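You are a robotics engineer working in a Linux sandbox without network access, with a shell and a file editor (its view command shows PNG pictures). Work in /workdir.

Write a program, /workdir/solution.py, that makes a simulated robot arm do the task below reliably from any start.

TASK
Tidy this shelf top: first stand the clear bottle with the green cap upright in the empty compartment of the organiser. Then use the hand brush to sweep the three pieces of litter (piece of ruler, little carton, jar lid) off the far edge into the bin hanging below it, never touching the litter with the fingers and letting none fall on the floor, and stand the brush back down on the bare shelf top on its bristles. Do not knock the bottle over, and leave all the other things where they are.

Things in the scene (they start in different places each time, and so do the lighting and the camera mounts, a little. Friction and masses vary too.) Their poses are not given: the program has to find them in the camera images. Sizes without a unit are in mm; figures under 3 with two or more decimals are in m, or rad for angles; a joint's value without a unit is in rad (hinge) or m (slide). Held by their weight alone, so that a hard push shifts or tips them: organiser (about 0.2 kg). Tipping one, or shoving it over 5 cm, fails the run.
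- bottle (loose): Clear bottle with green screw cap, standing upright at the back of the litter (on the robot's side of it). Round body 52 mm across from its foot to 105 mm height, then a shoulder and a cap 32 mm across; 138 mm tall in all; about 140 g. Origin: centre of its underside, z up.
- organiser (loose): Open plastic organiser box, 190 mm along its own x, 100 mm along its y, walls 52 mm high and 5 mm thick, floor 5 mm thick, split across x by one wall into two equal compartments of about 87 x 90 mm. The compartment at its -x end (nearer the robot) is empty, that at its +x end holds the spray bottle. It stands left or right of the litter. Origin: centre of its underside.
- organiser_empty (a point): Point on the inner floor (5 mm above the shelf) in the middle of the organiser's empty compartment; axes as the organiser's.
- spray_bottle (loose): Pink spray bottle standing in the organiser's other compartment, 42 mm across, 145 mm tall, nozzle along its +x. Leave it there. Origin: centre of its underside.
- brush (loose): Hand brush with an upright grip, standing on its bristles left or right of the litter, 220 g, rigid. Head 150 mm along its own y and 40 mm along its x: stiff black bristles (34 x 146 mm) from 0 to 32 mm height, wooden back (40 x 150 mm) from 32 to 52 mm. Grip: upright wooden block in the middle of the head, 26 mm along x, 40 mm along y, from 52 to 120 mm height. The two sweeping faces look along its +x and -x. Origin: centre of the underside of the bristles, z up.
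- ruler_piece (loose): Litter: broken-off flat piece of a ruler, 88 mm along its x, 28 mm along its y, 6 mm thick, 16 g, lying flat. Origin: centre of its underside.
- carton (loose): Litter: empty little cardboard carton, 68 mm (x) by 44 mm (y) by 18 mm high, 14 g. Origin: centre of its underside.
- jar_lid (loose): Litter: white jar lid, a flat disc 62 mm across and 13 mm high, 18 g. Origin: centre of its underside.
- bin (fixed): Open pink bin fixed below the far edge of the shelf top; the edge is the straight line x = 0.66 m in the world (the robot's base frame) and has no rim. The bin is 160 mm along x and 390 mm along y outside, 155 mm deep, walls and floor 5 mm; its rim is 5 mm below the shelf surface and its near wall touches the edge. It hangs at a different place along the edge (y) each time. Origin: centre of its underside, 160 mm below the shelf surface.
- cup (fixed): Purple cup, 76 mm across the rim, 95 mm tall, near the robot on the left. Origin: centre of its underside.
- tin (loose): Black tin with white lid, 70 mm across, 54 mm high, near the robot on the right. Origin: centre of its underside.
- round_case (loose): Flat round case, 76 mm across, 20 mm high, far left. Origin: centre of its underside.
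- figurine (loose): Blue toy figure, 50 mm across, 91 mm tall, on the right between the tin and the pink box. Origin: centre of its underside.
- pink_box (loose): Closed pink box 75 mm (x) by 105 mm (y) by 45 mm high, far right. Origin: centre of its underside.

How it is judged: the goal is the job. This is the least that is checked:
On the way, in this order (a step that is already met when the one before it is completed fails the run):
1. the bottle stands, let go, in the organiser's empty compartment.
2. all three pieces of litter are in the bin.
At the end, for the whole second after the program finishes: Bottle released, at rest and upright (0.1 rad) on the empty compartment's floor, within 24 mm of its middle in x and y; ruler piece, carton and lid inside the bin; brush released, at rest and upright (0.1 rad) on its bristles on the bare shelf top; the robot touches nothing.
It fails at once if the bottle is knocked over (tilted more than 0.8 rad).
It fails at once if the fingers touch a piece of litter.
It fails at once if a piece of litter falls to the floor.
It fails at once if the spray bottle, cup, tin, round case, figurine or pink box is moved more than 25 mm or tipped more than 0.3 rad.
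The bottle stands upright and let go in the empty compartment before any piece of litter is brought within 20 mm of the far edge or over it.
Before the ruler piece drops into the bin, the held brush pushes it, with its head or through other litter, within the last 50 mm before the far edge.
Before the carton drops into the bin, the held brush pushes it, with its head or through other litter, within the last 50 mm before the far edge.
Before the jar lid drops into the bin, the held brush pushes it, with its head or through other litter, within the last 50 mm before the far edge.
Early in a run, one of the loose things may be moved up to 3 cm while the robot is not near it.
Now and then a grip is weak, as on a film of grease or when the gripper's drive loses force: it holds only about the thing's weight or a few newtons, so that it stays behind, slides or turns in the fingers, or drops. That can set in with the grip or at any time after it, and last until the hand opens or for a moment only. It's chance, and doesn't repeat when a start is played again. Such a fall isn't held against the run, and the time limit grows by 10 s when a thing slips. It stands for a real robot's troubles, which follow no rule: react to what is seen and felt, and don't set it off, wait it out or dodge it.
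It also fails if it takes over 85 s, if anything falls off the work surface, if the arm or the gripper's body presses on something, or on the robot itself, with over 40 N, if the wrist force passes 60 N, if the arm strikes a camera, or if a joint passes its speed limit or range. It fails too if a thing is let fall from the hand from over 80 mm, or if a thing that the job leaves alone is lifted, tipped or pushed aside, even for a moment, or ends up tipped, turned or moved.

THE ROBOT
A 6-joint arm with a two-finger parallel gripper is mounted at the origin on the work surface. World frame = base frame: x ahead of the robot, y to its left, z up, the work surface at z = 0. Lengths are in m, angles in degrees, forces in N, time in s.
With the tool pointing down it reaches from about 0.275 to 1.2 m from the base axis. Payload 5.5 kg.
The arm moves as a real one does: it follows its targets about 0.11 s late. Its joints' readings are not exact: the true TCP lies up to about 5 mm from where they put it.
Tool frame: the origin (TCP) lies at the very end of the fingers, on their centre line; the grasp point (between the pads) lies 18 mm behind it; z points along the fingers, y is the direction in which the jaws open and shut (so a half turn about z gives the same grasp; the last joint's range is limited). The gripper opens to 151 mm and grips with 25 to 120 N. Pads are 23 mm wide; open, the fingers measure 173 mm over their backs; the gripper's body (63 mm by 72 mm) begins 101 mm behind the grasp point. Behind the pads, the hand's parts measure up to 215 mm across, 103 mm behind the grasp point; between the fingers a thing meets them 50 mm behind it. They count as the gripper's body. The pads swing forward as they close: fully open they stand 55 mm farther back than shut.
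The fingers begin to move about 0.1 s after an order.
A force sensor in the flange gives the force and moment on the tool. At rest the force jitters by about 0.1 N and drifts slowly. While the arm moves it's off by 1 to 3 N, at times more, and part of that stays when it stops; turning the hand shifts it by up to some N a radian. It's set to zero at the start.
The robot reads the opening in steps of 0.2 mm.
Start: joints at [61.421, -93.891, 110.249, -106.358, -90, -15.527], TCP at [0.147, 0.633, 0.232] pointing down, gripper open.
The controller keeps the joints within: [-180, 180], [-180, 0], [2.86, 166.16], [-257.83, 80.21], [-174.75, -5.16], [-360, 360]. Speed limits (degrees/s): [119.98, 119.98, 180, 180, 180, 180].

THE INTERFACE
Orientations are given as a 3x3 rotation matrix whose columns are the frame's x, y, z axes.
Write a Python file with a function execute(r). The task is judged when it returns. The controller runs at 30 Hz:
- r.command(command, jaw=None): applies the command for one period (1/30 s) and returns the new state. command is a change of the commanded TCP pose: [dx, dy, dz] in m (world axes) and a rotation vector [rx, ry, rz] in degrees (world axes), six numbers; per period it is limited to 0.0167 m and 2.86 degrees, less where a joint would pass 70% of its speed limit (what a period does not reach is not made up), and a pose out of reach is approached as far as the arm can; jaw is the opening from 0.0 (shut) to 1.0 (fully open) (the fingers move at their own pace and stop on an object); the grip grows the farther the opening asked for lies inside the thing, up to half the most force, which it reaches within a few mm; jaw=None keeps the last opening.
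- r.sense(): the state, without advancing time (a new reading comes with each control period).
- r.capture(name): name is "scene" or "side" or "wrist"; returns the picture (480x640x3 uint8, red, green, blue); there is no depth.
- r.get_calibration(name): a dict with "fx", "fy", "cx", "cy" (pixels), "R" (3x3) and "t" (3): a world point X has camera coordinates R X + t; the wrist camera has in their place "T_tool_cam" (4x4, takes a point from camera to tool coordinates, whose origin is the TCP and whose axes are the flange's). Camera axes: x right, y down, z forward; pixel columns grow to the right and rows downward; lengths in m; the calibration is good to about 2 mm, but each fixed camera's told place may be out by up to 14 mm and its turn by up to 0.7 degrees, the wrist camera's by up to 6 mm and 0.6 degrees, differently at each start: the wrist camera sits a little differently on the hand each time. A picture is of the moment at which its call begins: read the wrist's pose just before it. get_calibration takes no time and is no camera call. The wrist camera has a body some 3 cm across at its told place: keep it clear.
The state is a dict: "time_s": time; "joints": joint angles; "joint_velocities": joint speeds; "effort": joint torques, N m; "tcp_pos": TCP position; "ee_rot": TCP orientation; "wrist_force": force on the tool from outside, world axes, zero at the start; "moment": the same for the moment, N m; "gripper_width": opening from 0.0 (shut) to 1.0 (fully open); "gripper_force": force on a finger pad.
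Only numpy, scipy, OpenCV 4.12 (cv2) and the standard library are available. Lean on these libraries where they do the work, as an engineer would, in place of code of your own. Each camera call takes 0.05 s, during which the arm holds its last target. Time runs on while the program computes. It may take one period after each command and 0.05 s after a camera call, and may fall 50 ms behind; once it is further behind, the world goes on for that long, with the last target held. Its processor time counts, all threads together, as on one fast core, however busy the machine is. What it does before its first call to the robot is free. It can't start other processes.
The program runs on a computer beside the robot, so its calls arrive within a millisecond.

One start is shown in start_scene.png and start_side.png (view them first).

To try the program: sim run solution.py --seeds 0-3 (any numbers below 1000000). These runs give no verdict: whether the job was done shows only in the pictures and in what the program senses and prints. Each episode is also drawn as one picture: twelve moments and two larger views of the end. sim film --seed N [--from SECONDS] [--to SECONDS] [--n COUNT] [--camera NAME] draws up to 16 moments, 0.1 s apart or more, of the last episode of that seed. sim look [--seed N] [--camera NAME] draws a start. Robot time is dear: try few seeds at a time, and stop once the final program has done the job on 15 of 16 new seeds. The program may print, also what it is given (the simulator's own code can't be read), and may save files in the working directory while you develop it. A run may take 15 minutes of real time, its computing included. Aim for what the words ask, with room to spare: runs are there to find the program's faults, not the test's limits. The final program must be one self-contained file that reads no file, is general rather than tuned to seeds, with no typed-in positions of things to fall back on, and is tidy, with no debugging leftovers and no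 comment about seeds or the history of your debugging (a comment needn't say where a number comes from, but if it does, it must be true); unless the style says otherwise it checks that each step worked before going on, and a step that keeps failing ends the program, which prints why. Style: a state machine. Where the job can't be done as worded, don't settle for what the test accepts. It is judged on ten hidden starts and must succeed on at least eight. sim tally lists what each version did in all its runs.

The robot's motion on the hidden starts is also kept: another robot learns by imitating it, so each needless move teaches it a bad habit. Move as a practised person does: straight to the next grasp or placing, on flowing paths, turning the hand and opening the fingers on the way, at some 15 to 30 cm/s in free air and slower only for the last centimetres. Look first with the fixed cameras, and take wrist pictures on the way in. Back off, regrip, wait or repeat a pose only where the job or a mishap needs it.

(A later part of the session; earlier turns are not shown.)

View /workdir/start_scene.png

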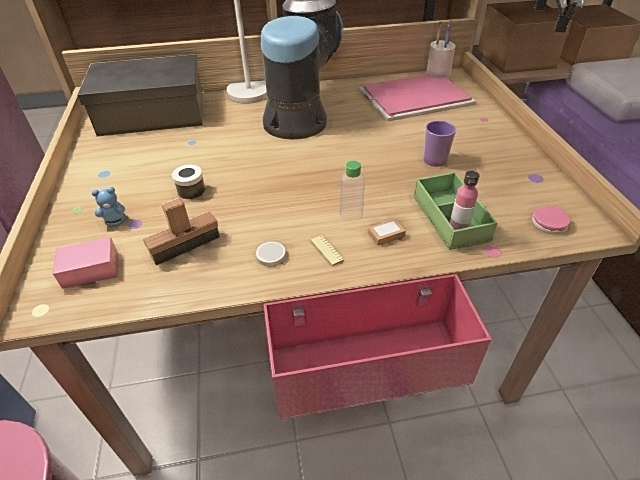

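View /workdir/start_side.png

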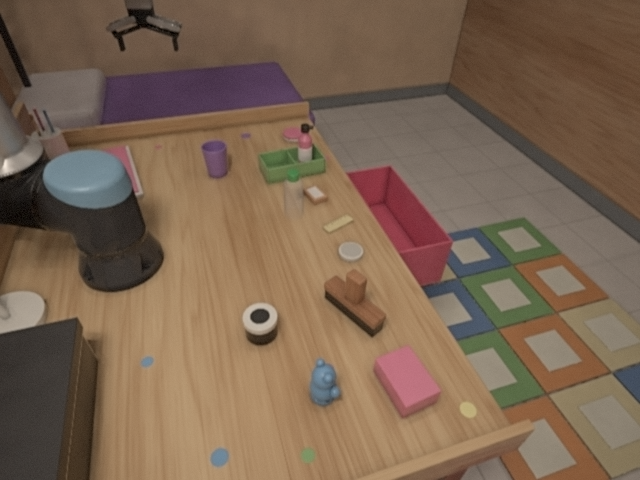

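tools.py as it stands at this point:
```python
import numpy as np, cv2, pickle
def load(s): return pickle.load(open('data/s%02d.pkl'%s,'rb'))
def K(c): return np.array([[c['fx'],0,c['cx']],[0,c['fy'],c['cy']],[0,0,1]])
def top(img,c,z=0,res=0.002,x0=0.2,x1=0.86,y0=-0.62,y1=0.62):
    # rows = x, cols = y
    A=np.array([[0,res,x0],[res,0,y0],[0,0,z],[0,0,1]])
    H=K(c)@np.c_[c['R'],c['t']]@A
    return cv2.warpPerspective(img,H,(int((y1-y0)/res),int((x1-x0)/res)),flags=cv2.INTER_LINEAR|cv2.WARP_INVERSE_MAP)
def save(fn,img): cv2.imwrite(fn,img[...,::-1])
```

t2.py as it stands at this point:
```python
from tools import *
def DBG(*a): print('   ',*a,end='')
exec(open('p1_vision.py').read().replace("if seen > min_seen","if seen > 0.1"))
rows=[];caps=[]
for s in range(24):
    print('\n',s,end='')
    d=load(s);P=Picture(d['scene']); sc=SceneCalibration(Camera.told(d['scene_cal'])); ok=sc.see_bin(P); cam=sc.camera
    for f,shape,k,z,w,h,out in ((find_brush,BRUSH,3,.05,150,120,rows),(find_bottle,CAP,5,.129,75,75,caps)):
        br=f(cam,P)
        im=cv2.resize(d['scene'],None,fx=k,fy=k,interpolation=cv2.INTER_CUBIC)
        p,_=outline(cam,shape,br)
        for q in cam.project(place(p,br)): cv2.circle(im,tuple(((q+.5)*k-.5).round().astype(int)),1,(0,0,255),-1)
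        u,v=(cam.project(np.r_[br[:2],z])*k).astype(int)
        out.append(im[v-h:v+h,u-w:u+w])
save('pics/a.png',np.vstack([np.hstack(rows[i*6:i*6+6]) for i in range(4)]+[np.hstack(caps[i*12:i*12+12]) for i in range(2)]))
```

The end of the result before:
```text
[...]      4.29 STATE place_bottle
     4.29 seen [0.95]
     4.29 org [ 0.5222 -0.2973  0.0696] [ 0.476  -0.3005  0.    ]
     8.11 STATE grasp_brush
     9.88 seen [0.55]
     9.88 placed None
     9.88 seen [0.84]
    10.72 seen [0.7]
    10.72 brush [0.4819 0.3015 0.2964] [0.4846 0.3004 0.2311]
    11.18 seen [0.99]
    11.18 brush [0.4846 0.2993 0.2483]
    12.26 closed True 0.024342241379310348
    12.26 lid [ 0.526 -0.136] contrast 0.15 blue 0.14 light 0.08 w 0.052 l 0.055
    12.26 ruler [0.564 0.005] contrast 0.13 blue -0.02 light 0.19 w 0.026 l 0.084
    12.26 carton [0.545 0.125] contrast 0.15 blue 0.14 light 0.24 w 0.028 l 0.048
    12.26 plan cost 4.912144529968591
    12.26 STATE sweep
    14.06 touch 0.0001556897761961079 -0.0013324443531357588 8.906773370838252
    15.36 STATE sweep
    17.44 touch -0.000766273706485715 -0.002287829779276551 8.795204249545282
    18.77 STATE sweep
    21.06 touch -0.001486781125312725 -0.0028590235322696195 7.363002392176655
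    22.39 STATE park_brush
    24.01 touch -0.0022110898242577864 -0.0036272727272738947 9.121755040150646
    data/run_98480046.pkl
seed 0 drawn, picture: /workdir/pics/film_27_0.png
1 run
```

View /workdir/pics/film_27_0.png

```bash
cd /workdir; cat > show.py <<'E'
from tools import *
import sys
s=int(sys.argv[1]); log,pics,cal=pickle.load(open('data/r%d.pkl'%s,'rb'))
ims=[]
lo,hi=(float(sys.argv[2]),float(sys.argv[3])) if len(sys.argv)>2 else (0.5,99)
for n,st,im in pics:
    if not lo<=st['time_s']<=hi: continue
    im=cv2.resize(im,(480,360),interpolation=cv2.INTER_AREA); cv2.putText(im,'%.2f'%st['time_s'],(5,20),0,.7,(0,255,255),2); ims.append(im)
while len(ims)%4: ims.append(ims[0]*0)
save('pics/a.png',np.vstack([np.hstack(ims[i:i+4]) for i in range(0,len(ims),4)]))
E
cat > trace.py <<'E'
from tools import *
import sys
np.set_printoptions(precision=1,suppress=True,floatmode='fixed')
s=int(sys.argv[1]); log,pics,cal=pickle.load(open('data/r%d.pkl'%s,'rb'))
lo,hi,k=float(sys.argv[2]),float(sys.argv[3]),int(sys.argv[4])
p=pics[0][1]['tcp_pos'].copy()
for i,(c,j,st) in enumerate(log):
    p+=c[:3]
    if lo<=st['time_s']<=hi and i%k==0: print('%.2f'%st['time_s'],'cz %.1f'%(p[2]*1e3),st['tcp_pos']*1e3,'F',st['wrist_force'],'M',st['moment']*100,'w %.1f g %.1f'%(st['gripper_width']*151,st['gripper_force']))
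E
python3 show.py 0; python3 trace.py 0 3.5 8.8 2; python3 trace.py 0 11.5 18 2
```

View /workdir/pics/a.png

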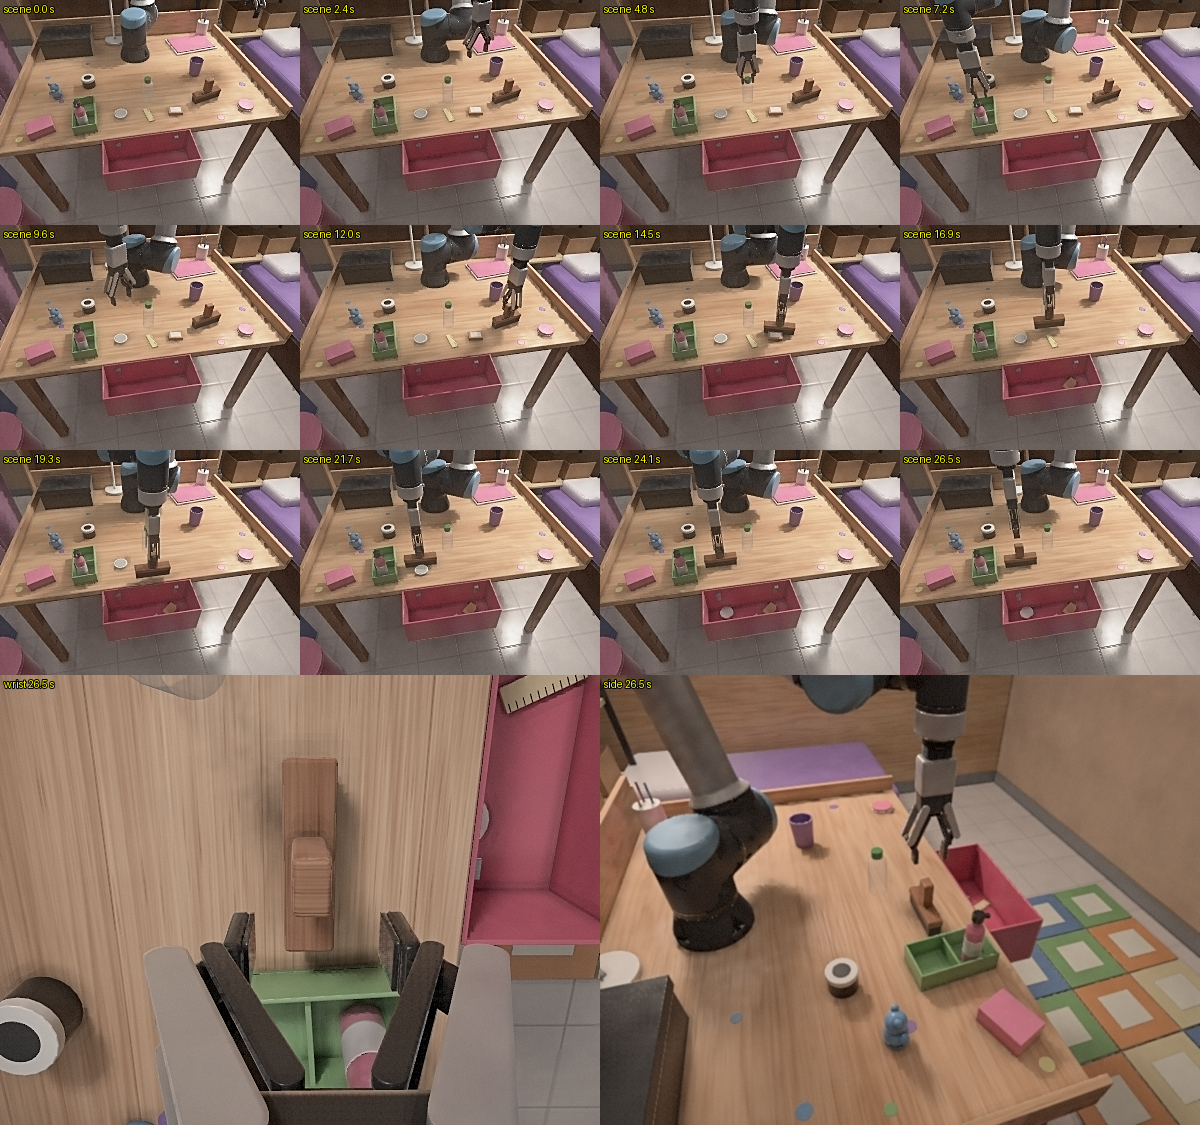

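```text
3.52 cz 118.1 [446.4   6.4 133.4] F [ 7.7 -7.6 -0.4] M [-26.5 -22.2  -7.9] w 85.0 g 0.0
3.59 cz 108.1 [446.4   6.5 123.4] F [ 6.9 -7.2  0.0] M [-28.6 -22.8  -7.8] w 85.0 g 0.0
3.66 cz 98.1 [446.3   6.5 113.4] F [ 6.6 -8.0 -0.3] M [-28.8 -23.2  -7.4] w 85.0 g 0.0
3.73 cz 88.9 [446.3   6.5 103.5] F [ 6.3 -7.8  0.1] M [-29.1 -24.0  -8.4] w 85.0 g 0.0
3.79 cz 82.2 [446.2   6.5  93.9] F [ 7.2 -8.2 -0.3] M [-28.6 -24.2  -8.5] w 85.0 g 0.0
3.86 cz 78.8 [446.1   6.6  86.0] F [ 7.2 -7.7 -1.0] M [-28.2 -22.6  -8.2] w 85.0 g 0.0
3.92 cz 78.0 [445.9   6.6  81.0] F [ 6.7 -7.3 -1.3] M [-27.2 -21.4  -8.3] w 85.0 g 0.0
3.99 cz 78.0 [445.9   6.6  78.7] F [ 7.0 -7.1 -0.5] M [-28.7 -23.5  -8.0] w 81.2 g 0.0
4.06 cz 78.0 [446.0   6.6  78.1] F [ 7.1 -7.4 -0.0] M [-27.8 -23.7  -8.3] w 70.6 g 0.0
4.12 cz 78.0 [446.2   6.6  78.0] F [ 7.1 -7.5 -0.0] M [-27.9 -25.1  -7.6] w 60.0 g 0.0
4.19 cz 78.0 [446.3   6.5  78.1] F [-1.8 -4.2 35.0] M [123.4 281.0  -2.5] w 50.0 g 40.5
4.26 cz 78.0 [446.9   6.3  78.6] F [ 8.7 -7.2  5.9] M [-12.3 -71.2  -7.7] w 49.1 g 63.8
4.42 cz 78.1 [446.8   6.3  78.5] F [ 8.1 -7.4  5.4] M [-37.6 -57.8  -5.0] w 49.1 g 63.5
4.49 cz 79.7 [446.5   6.4  78.3] F [ 7.3 -7.4 -0.4] M [-35.9 -29.6  -8.5] w 50.9 g 11.3
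4.56 cz 85.3 [446.1   6.6  79.1] F [ 7.6 -7.2 -2.0] M [-33.7 -26.9  -7.6] w 51.1 g 6.5
4.62 cz 95.2 [445.9   6.7  82.8] F [ 7.5 -8.2 -2.4] M [-33.9 -24.9  -8.2] w 51.1 g 5.8
4.69 cz 108.0 [445.8   6.7  90.3] F [ 6.7 -8.4 -1.9] M [-24.5 -24.1  -9.2] w 51.1 g 4.5
4.76 cz 121.3 [445.9   6.6 101.4] F [ 6.7 -6.5  0.5] M [ 21.8 -19.5  -7.2] w 48.7 g 3.0
4.83 cz 133.3 [446.2   6.2 114.2] F [ 7.3 -7.1 -1.2] M [-20.6 -23.0  -6.5] w 34.3 g 0.0
4.89 cz 141.5 [446.6   4.3 126.6] F [ 7.3 -6.5  1.0] M [ -1.3 -20.4  -7.1] w 32.1 g 0.4
4.96 cz 145.3 [447.2  -0.1 136.6] F [ 7.0 -6.0  1.7] M [  2.7 -19.1  -7.7] w 32.1 g 0.1
5.03 cz 146.0 [448.1  -8.0 142.8] F [ 7.4 -6.3  1.2] M [ -5.1 -20.9  -7.8] w 32.1 g 0.0
5.09 cz 146.0 [449.2 -19.0 145.3] F [ 6.6 -6.4 -0.4] M [-10.9 -21.2  -8.5] w 32.1 g 0.0
5.16 cz 146.0 [450.3 -32.2 146.0] F [ 5.7 -7.8 -1.4] M [-20.1 -20.8  -7.3] w 32.1 g 0.0
5.22 cz 146.0 [451.6 -46.4 146.1] F [ 8.2 -8.3 -0.0] M [-25.0 -22.2  -8.3] w 32.1 g 0.0
5.29 cz 146.0 [453.0 -60.9 146.1] F [ 7.7 -8.0 -0.4] M [-27.0 -24.9  -8.3] w 32.1 g 0.0
5.36 cz 146.0 [454.4 -75.5 146.0] F [ 7.1 -7.2  0.4] M [-28.3 -22.0  -8.6] w 32.1 g 0.0
5.42 cz 146.0 [455.8 -90.1 146.0] F [ 6.8 -7.2 -0.5] M [-28.8 -23.2  -9.0] w 32.1 g 0.0
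5.49 cz 146.0 [ 457.2 -104.7  146.0] F [ 6.8 -8.1  0.8] M [-29.2 -22.3  -8.4] w 32.1 g 0.0
5.56 cz 146.0 [ 458.6 -119.3  146.0] F [ 7.3 -7.3  1.0] M [-28.4 -23.4  -7.8] w 32.1 g 0.0
5.62 cz 146.0 [ 460.0 -133.9  146.0] F [ 6.7 -7.1 -0.1] M [-27.8 -22.7  -9.7] w 32.1 g 0.0
5.69 cz 146.0 [ 461.4 -148.5  146.0] F [ 7.5 -7.2  1.1] M [-29.0 -22.8  -9.3] w 32.1 g 0.0
5.81 cz 146.0 [ 463.3 -168.7  146.1] F [ 7.4 -5.9  0.3] M [ -1.6 -19.2  -7.4] w 32.1 g 0.0
5.88 cz 146.0 [ 464.3 -179.2  146.0] F [ 7.3 -7.0  0.4] M [ -8.4 -19.2  -8.2] w 32.1 g 0.0
5.94 cz 146.0 [ 465.7 -192.6  146.0] F [ 8.1 -7.0  0.5] M [-23.7 -21.6  -9.2] w 32.1 g 0.0
6.01 cz 146.0 [ 467.1 -206.9  146.1] F [ 7.3 -6.6  0.6] M [-26.1 -23.0  -7.7] w 32.1 g 0.0
6.08 cz 146.0 [ 468.5 -221.4  146.1] F [ 7.0 -6.5  0.3] M [-26.6 -21.4  -8.4] w 32.1 g 0.0
6.14 cz 146.0 [ 469.9 -236.0  146.1] F [ 6.5 -7.0  0.4] M [-27.0 -24.0  -8.4] w 32.1 g 0.0
6.21 cz 146.0 [ 471.3 -250.6  146.1] F [ 6.3 -8.1  0.4] M [-30.2 -22.4  -8.3] w 32.1 g 0.0
6.28 cz 146.0 [ 472.7 -264.9  146.1] F [ 6.2 -8.0  0.1] M [-35.4 -23.3  -8.6] w 32.1 g 0.0
6.34 cz 146.0 [ 473.9 -277.9  146.1] F [ 6.7 -8.8  0.3] M [-45.4 -24.6  -8.0] w 32.1 g 0.0
6.41 cz 145.0 [ 474.9 -288.2  146.0] F [ 7.0 -8.8 -0.0] M [-52.1 -23.4  -8.4] w 32.1 g 0.0
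6.47 cz 140.1 [ 475.6 -295.2  145.4] F [ 6.8 -8.5  1.2] M [-50.3 -24.3  -8.8] w 32.1 g 0.0
6.54 cz 131.3 [ 476.1 -299.0  142.3] F [ 6.7 -9.0  1.8] M [-45.5 -23.9  -8.2] w 32.1 g 0.0
6.61 cz 121.3 [ 476.3 -300.4  135.6] F [ 6.9 -8.1  1.0] M [-36.6 -23.9  -8.9] w 32.1 g 0.0
6.67 cz 111.3 [ 476.2 -300.6  126.4] F [ 7.3 -7.9  0.9] M [-30.2 -21.4  -8.3] w 32.1 g 0.0
6.74 cz 101.3 [ 476.1 -300.6  116.6] F [ 6.9 -7.8  0.7] M [-28.4 -20.8  -8.7] w 32.1 g 0.0
6.81 cz 92.6 [ 476.1 -300.6  106.6] F [ 7.5 -8.4 -0.1] M [-28.0 -21.9  -9.0] w 32.1 g 0.0
6.88 cz 87.5 [ 476.0 -300.4   97.4] F [ 7.5 -7.9  0.1] M [-27.5 -21.8  -8.2] w 32.1 g 0.0
6.94 cz 85.6 [ 475.9 -300.3   90.6] F [ 7.0 -7.5 -0.9] M [-28.2 -20.2  -8.0] w 32.1 g 0.0
7.01 cz 84.6 [ 475.8 -300.2   86.9] F [ 7.0 -7.8 -0.6] M [-29.7 -20.9  -8.5] w 32.1 g 0.0
7.08 cz 83.6 [ 475.9 -300.3   85.2] F [ 7.1 -7.6  0.2] M [-29.1 -21.7  -8.4] w 32.1 g 0.0
7.14 cz 82.6 [ 475.9 -300.4   84.1] F [ 7.0 -7.3  0.7] M [-27.5 -22.6  -7.8] w 32.1 g 0.0
7.21 cz 81.6 [ 476.0 -300.4   83.1] F [ 7.1 -7.4  0.2] M [-28.4 -21.9  -8.9] w 32.1 g 0.0
7.28 cz 80.6 [ 476.0 -300.5   82.1] F [ 7.3 -7.6 -0.1] M [-29.5 -24.4  -8.3] w 32.1 g 0.0
7.34 cz 79.6 [ 476.0 -300.5   81.1] F [ 7.5 -8.0  0.2] M [-28.3 -22.5  -7.7] w 32.1 g 0.0
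7.41 cz 78.6 [ 476.0 -300.5   80.1] F [ 7.0 -7.6  0.3] M [-28.8 -23.0  -7.7] w 32.1 g 0.0
7.47 cz 77.6 [ 476.0 -300.5   79.1] F [ 7.3 -7.6 -0.0] M [-29.6 -23.3  -8.9] w 32.1 g 0.0
7.54 cz 76.6 [ 476.0 -300.5   78.1] F [ 7.5 -7.1  0.2] M [-28.3 -23.4  -8.4] w 32.1 g 0.0
7.61 cz 75.6 [ 476.0 -300.5   77.1] F [ 7.3 -7.5 -0.0] M [-27.7 -22.2  -7.9] w 32.1 g 0.0
7.67 cz 75.0 [ 476.0 -300.5   76.1] F [ 7.0 -7.4  0.1] M [-28.2 -22.1  -8.3] w 32.1 g 0.0
7.74 cz 75.0 [ 476.0 -300.4   75.4] F [ 7.2 -7.3 -0.1] M [-28.7 -21.8  -8.6] w 32.1 g 0.0
7.81 cz 75.0 [ 476.0 -300.4   75.1] F [ 7.4 -7.5 -0.1] M [-27.9 -23.7  -7.4] w 32.1 g 0.0
7.88 cz 75.0 [ 476.0 -300.4   75.0] F [ 7.4 -7.3 -0.0] M [-28.1 -23.7  -8.4] w 32.1 g 0.0
7.94 cz 75.0 [ 476.0 -300.5   75.0] F [ 7.4 -7.3  0.3] M [-27.1 -23.1  -8.0] w 35.8 g 0.0
8.01 cz 75.0 [ 476.0 -300.5   75.0] F [ 7.3 -7.5  0.4] M [-27.1 -21.5  -7.9] w 46.3 g 0.0
8.07 cz 75.0 [ 476.0 -300.5   75.0] F [ 7.5 -7.3  0.3] M [-26.9 -23.8  -7.6] w 57.1 g 0.0
8.14 cz 75.1 [ 476.0 -300.5   75.0] F [ 7.4 -7.4  0.5] M [-27.1 -22.6  -9.5] w 67.7 g 0.0
8.21 cz 77.2 [ 476.0 -300.5   75.1] F [ 7.2 -7.4  0.1] M [-28.8 -24.3  -8.5] w 74.8 g 0.0
8.28 cz 84.1 [ 475.9 -300.3   76.3] F [ 7.4 -7.6 -1.3] M [-28.3 -23.5  -9.0] w 75.0 g 0.0
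8.34 cz 96.5 [ 475.7 -300.1   80.9] F [ 6.8 -8.1 -1.4] M [-29.2 -21.4  -7.8] w 75.0 g 0.0
8.41 cz 112.5 [ 475.6 -300.0   90.4] F [ 7.0 -7.9 -1.9] M [-28.5 -21.7  -7.7] w 75.0 g 0.0
8.47 cz 129.2 [ 475.8 -300.2  104.2] F [ 6.3 -8.0 -0.7] M [-30.7 -22.7  -7.9] w 75.0 g 0.0
8.54 cz 145.8 [ 476.0 -300.4  120.3] F [ 7.2 -7.6 -0.8] M [-28.3 -22.3  -8.4] w 75.0 g 0.0
8.61 cz 161.4 [ 476.1 -300.6  136.9] F [ 7.0 -8.8 -1.3] M [-29.1 -23.5  -6.9] w 75.0 g 0.0
8.68 cz 172.8 [ 476.2 -300.7  152.9] F [ 7.6 -8.4  0.1] M [-28.6 -22.4  -8.3] w 75.0 g 0.0
8.74 cz 178.6 [ 476.4 -300.7  166.3] F [ 8.0 -7.9  2.0] M [-33.4 -21.6  -8.3] w 75.0 g 0.0
11.56 cz 103.5 [484.7 300.4 120.8] F [-4.8 -0.4  0.5] M [-1.8 15.3  1.1] w 60.0 g 0.0
11.62 cz 92.2 [484.7 300.4 109.5] F [-4.6 -0.7  0.9] M [-1.6 15.1 -0.4] w 60.0 g 0.0
11.69 cz 81.4 [484.7 300.4  98.2] F [-4.4 -1.1  1.2] M [-3.1 13.5  0.8] w 60.0 g 0.0
11.76 cz 73.4 [484.6 300.4  87.2] F [-4.0 -0.7  0.2] M [-2.6 14.7  0.9] w 60.0 g 0.0
11.82 cz 69.2 [484.4 300.3  78.0] F [-5.0 -0.5 -0.7] M [-2.7 12.7  0.1] w 60.0 g 0.0
11.89 cz 68.0 [484.2 300.3  71.9] F [-3.8 -0.9 -1.5] M [-1.9 16.1 -0.1] w 60.0 g 0.0
11.96 cz 68.0 [484.2 300.3  68.9] F [-3.6 -0.2 -1.0] M [-2.4 14.7  0.2] w 56.2 g 0.0
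12.03 cz 68.0 [484.3 300.3  68.1] F [-4.2 -0.5 -0.5] M [-1.9 14.0  0.6] w 45.6 g 0.0
12.09 cz 68.0 [484.4 300.3  68.0] F [-3.9 -0.1  0.1] M [-2.1 13.8 -0.3] w 35.0 g 0.0
12.16 cz 68.0 [484.6 300.4  68.0] F [-9.7 -1.9 25.4] M [-64.7 224.6  23.3] w 25.0 g 41.8
12.22 cz 68.0 [485.0 300.5  68.4] F [-3.7  0.5  3.2] M [  8.0 -10.4   0.5] w 24.3 g 60.7
12.39 cz 68.1 [484.9 300.5  68.3] F [-4.0 -0.0  3.5] M [ 0.9 -3.8  5.5] w 24.3 g 60.8
12.46 cz 70.7 [484.8 300.4  68.4] F [-3.9  0.3 -1.1] M [ 3.4 -8.4 -0.2] w 24.3 g 60.1
12.53 cz 78.1 [484.2 300.3  69.6] F [-4.4  0.4 -4.0] M [-2.5 16.0  0.5] w 24.3 g 59.9
12.59 cz 87.9 [483.9 300.1  74.5] F [-4.5  0.6 -4.0] M [-0.5 16.0  0.2] w 24.3 g 59.9
12.66 cz 95.3 [484.1 299.4  82.6] F [-4.1  0.6 -2.1] M [17.7 15.9  0.7] w 24.3 g 59.9
12.72 cz 97.9 [484.8 296.2  90.8] F [-4.2  1.7 -0.3] M [35.7 14.7  0.0] w 24.3 g 60.0
12.79 cz 98.0 [485.5 289.0  95.9] F [-4.6  2.6 -0.7] M [37.3 10.3  1.1] w 24.3 g 60.0
12.86 cz 98.0 [486.2 277.6  97.6] F [-4.0  1.2 -1.9] M [19.9 11.9  1.4] w 24.3 g 60.0
12.97 cz 98.0 [487.2 255.4  97.9] F [-1.6 -3.3 -1.6] M [-68.2   3.9  -1.7] w 24.3 g 60.0
13.04 cz 98.0 [487.7 246.5  97.9] F [-2.0  1.9 -1.3] M [38.4 10.4  1.2] w 24.3 g 60.0
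13.11 cz 98.0 [488.5 234.1  97.9] F [-1.9  1.9 -2.2] M [12.7  6.2  1.4] w 24.3 g 60.0
13.18 cz 98.0 [489.3 220.1  97.9] F [-1.3  0.9 -1.3] M [3.6 3.9 0.1] w 24.3 g 60.0
13.24 cz 98.0 [490.2 205.6  97.9] F [-1.2  0.8 -2.8] M [-0.8  4.8 -0.7] w 24.3 g 60.0
13.36 cz 98.0 [491.4 185.6  97.8] F [ 0.2  1.6 -2.3] M [26.9  4.1  0.7] w 24.3 g 60.0
13.43 cz 97.5 [492.0 175.9  97.8] F [ 0.3  1.2 -1.2] M [-1.7  1.3 -0.0] w 24.3 g 60.0
13.49 cz 94.4 [492.6 166.5  97.5] F [-0.6 -0.9 -1.6] M [-31.4  -0.8  -0.3] w 24.3 g 60.0
13.56 cz 87.9 [493.2 160.3  95.6] F [ 0.3 -1.5 -0.7] M [-36.5  -3.2  -0.4] w 24.3 g 60.0
13.62 cz 80.2 [493.4 157.6  90.8] F [ 0.2 -1.0 -1.6] M [-21.4  -4.8  -1.8] w 24.3 g 60.0
13.69 cz 74.4 [493.3 156.8  84.0] F [ 0.9  0.2 -1.8] M [-8.2 -3.2 -0.9] w 24.3 g 60.0
13.76 cz 71.3 [493.0 156.6  77.5] F [ 0.5 -0.2 -2.8] M [-4.7 -1.8 -0.7] w 24.3 g 60.0
13.82 cz 70.2 [492.8 156.6  73.1] F [-0.1 -0.2 -3.0] M [-3.8  1.2 -0.6] w 24.3 g 60.0
13.89 cz 69.2 [492.8 156.6  70.8] F [ 0.4  0.2 -2.3] M [-2.8  0.1 -0.9] w 24.3 g 60.0
13.96 cz 68.2 [492.9 156.6  69.5] F [-0.4 -0.0 -1.3] M [-0.2 -0.8 -0.5] w 24.3 g 60.0
14.03 cz 67.2 [493.0 156.6  68.5] F [-0.2 -0.2 -0.5] M [-19.5  12.3  -0.4] w 24.3 g 60.1
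14.09 cz 67.2 [493.4 156.6  67.8] F [-1.3  0.4  6.7] M [ 9.0 62.1  0.4] w 24.3 g 61.1
14.16 cz 69.6 [493.4 156.6  67.6] F [ 1.2  0.5 -1.8] M [  5.5 -21.0  -0.6] w 24.3 g 60.0
14.22 cz 69.7 [493.9 156.4  68.4] F [-0.7  0.7 -1.8] M [ 4.2 23.8 -0.0] w 24.3 g 60.1
14.29 cz 69.7 [497.1 155.4  69.1] F [-1.0  0.8 -1.7] M [ 5.7 29.1 -0.2] w 24.3 g 60.1
14.36 cz 69.7 [503.4 153.4  69.4] F [-0.8  0.2 -2.0] M [ 3.9 20.1 -1.0] w 24.3 g 60.1
14.43 cz 69.7 [511.9 150.8  69.5] F [-0.4  0.1 -2.4] M [ 0.4  6.7 -0.8] w 24.3 g 60.1
14.49 cz 69.7 [521.2 147.8  69.6] F [ 0.3  0.5 -1.7] M [-1.5  0.2  0.9] w 24.3 g 60.0
14.56 cz 69.7 [530.7 144.8  69.6] F [ 0.6 -0.1 -2.2] M [-3.1  1.5  0.0] w 24.3 g 60.0
14.62 cz 69.7 [540.2 141.8  69.6] F [ 0.1 -0.4 -2.2] M [-2.2  2.3 -0.4] w 24.3 g 60.0
14.69 cz 69.7 [549.8 138.8  69.5] F [ 0.3 -0.1 -2.1] M [-2.3  0.1 -0.1] w 24.3 g 60.0
14.76 cz 69.7 [559.3 135.8  69.5] F [ 0.2  0.1 -1.8] M [-2.7  0.3 -1.5] w 24.3 g 60.0
14.82 cz 69.7 [568.8 132.8  69.5] F [-0.5  0.3 -1.9] M [-2.3  1.7  0.2] w 24.3 g 60.0
14.89 cz 69.7 [578.4 129.8  69.5] F [-0.1 -0.6 -2.4] M [-2.1  0.9 -0.4] w 24.3 g 60.0
14.96 cz 69.7 [587.9 126.8  69.5] F [-0.2 -0.1 -1.5] M [-1.6  1.0 -0.6] w 24.3 g 60.0
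15.03 cz 69.7 [597.5 123.8  69.5] F [-0.2 -0.4 -2.5] M [-2.4  0.7 -0.2] w 24.3 g 60.0
15.09 cz 69.7 [607.0 120.7  69.5] F [-0.4  0.8 -1.8] M [-1.5  1.4 -1.0] w 24.3 g 60.0
15.16 cz 69.7 [616.5 117.7  69.5] F [-0.5  0.5 -2.3] M [-3.1  3.0  0.5] w 24.3 g 60.0
15.22 cz 69.7 [626.1 114.7  69.5] F [ 0.5  0.6 -2.0] M [-2.7  0.2 -0.5] w 24.3 g 60.0
15.29 cz 69.7 [635.5 111.8  69.5] F [ 0.7  0.4 -2.4] M [-5.5 -7.0 -0.2] w 24.3 g 60.0
15.36 cz 69.7 [643.8 109.1  69.5] F [ 1.8 -0.9 -2.4] M [-11.0 -26.2  -0.3] w 24.3 g 60.0
15.47 cz 70.5 [651.2 106.7  69.5] F [ 0.8 -0.2 -2.1] M [ -6.0 -13.8   0.2] w 24.3 g 60.0
15.54 cz 75.2 [652.2 106.4  70.0] F [ 0.6 -0.5 -3.2] M [-6.6 -8.8  0.8] w 24.3 g 60.3
15.61 cz 83.8 [652.3 106.3  72.8] F [ 1.1 -0.1 -3.9] M [-3.4 -4.1  0.2] w 24.3 g 60.3
15.68 cz 92.5 [652.2 106.2  79.3] F [ 1.9  0.2 -3.4] M [  1.9 -11.1  -1.6] w 24.3 g 60.3
15.74 cz 97.2 [651.0 105.3  87.6] F [ 2.9  0.8 -1.0] M [ 12.1 -27.9  -0.8] w 24.3 g 60.3
15.81 cz 98.0 [646.9 102.6  94.1] F [ 2.5  1.0 -0.0] M [ 17.8 -40.0  -0.6] w 24.3 g 60.3
15.88 cz 98.0 [638.7  97.9  97.1] F [ 2.6  0.9 -1.3] M [ 12.8 -31.4  -0.5] w 24.3 g 60.3
15.94 cz 98.0 [627.4  91.6  97.9] F [ 1.2  0.6 -2.0] M [  3.6 -11.0   0.3] w 24.3 g 60.3
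16.01 cz 98.0 [614.9  84.7  97.9] F [-0.3  0.4 -1.0] M [-0.4 -1.8  0.4] w 24.3 g 60.3
16.07 cz 98.0 [602.1  77.5  97.9] F [ 0.9 -0.1 -1.6] M [-2.7 -1.3 -0.6] w 24.3 g 60.3
16.14 cz 98.0 [589.3  70.3  97.9] F [ 0.6  0.4 -2.4] M [-1.6  0.4  0.5] w 24.3 g 60.3
16.21 cz 98.0 [576.5  63.1  97.9] F [-0.1 -0.7 -2.7] M [-2.8  1.7 -0.4] w 24.3 g 60.3
16.32 cz 98.0 [558.8  53.4  97.8] F [ 1.1  1.1 -2.2] M [ 17.2 -21.3  -0.8] w 24.3 g 60.3
16.39 cz 98.0 [549.7  48.0  98.0] F [-0.5 -0.3 -1.5] M [  8.6 -21.7  -0.7] w 24.3 g 60.3
16.46 cz 98.0 [537.9  41.3  98.0] F [-1.4 -0.1 -1.3] M [ 0.7 -2.9  0.1] w 24.3 g 60.3
16.52 cz 98.0 [525.4  34.3  98.0] F [-1.3  1.3 -1.6] M [-1.9  3.1  0.9] w 24.3 g 60.3
16.64 cz 98.0 [505.0  23.0  97.8] F [-4.4 -0.6 -2.1] M [-30.7  68.0  -0.0] w 24.3 g 60.3
16.71 cz 98.0 [497.5  18.7  97.9] F [-0.4  1.5 -2.4] M [  8.9 -47.6   1.4] w 24.3 g 62.5
16.77 cz 96.5 [488.7  13.6  97.9] F [-2.9  0.1 -1.3] M [-11.4  15.3   0.3] w 24.3 g 60.5
16.84 cz 91.8 [481.6   9.6  97.0] F [-2.5 -0.4 -0.8] M [-18.8  31.6  -0.0] w 24.3 g 60.5
16.91 cz 84.3 [477.8   7.4  93.8] F [-2.5 -0.6 -0.7] M [-15.1  25.4   0.1] w 24.3 g 60.5
16.98 cz 77.2 [476.5   6.6  87.8] F [-2.6  0.0 -1.1] M [-7.9  8.3  0.9] w 24.3 g 60.5
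17.04 cz 72.7 [476.0   6.4  80.9] F [-1.9 -0.4 -1.5] M [-2.8 -3.0 -0.1] w 24.3 g 60.6
17.11 cz 70.7 [475.7   6.5  75.3] F [-2.2  0.5 -1.9] M [-2.7  9.0  2.2] w 24.3 g 60.3
17.18 cz 69.7 [475.5   6.5  71.9] F [-2.1  0.4 -2.4] M [-1.2  4.1  1.3] w 24.3 g 60.3
17.24 cz 68.7 [475.6   6.5  70.2] F [-2.0 -0.0 -1.9] M [-3.6  3.3  2.1] w 24.3 g 60.3
17.31 cz 67.7 [475.6   6.5  69.1] F [-2.3  0.2 -2.0] M [-2.6  3.0  2.7] w 24.3 g 60.4
17.38 cz 66.7 [475.7   6.5  68.1] F [-1.9 -0.1 -1.9] M [-3.3  0.9  1.3] w 24.3 g 60.4
17.44 cz 65.7 [475.9   6.4  67.2] F [-3.8  0.2  6.4] M [12.4 71.8  1.8] w 24.3 g 61.6
17.51 cz 67.8 [476.1   6.3  66.6] F [-3.8 -0.2  5.8] M [ 3.6 73.6  1.6] w 24.3 g 61.6
17.57 cz 68.7 [476.0   6.5  67.0] F [-3.3  0.3 -3.0] M [-0.4 23.0  0.4] w 24.3 g 60.5
17.64 cz 68.7 [477.9   6.5  67.9] F [-3.0  0.5 -2.2] M [-5.0 29.1  0.4] w 24.3 g 60.5
17.71 cz 68.7 [482.9   6.5  68.4] F [-4.6  0.3 -2.0] M [-1.1 32.3  0.0] w 24.3 g 60.5
17.77 cz 68.7 [490.8   6.5  68.6] F [-3.2  0.6 -2.4] M [-1.3 16.7  0.7] w 24.3 g 60.5
17.84 cz 68.7 [500.2   6.4  68.7] F [-2.0  0.7 -1.9] M [-3.0  5.2  0.3] w 24.3 g 60.3
17.91 cz 68.7 [510.1   6.4  68.7] F [-2.3  0.9 -2.3] M [-3.9 11.7  0.1] w 24.3 g 60.3
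17.98 cz 68.7 [520.1   6.4  68.7] F [-3.1  0.9 -1.4] M [-2.9 11.9 -0.4] w 24.3 g 60.3
```

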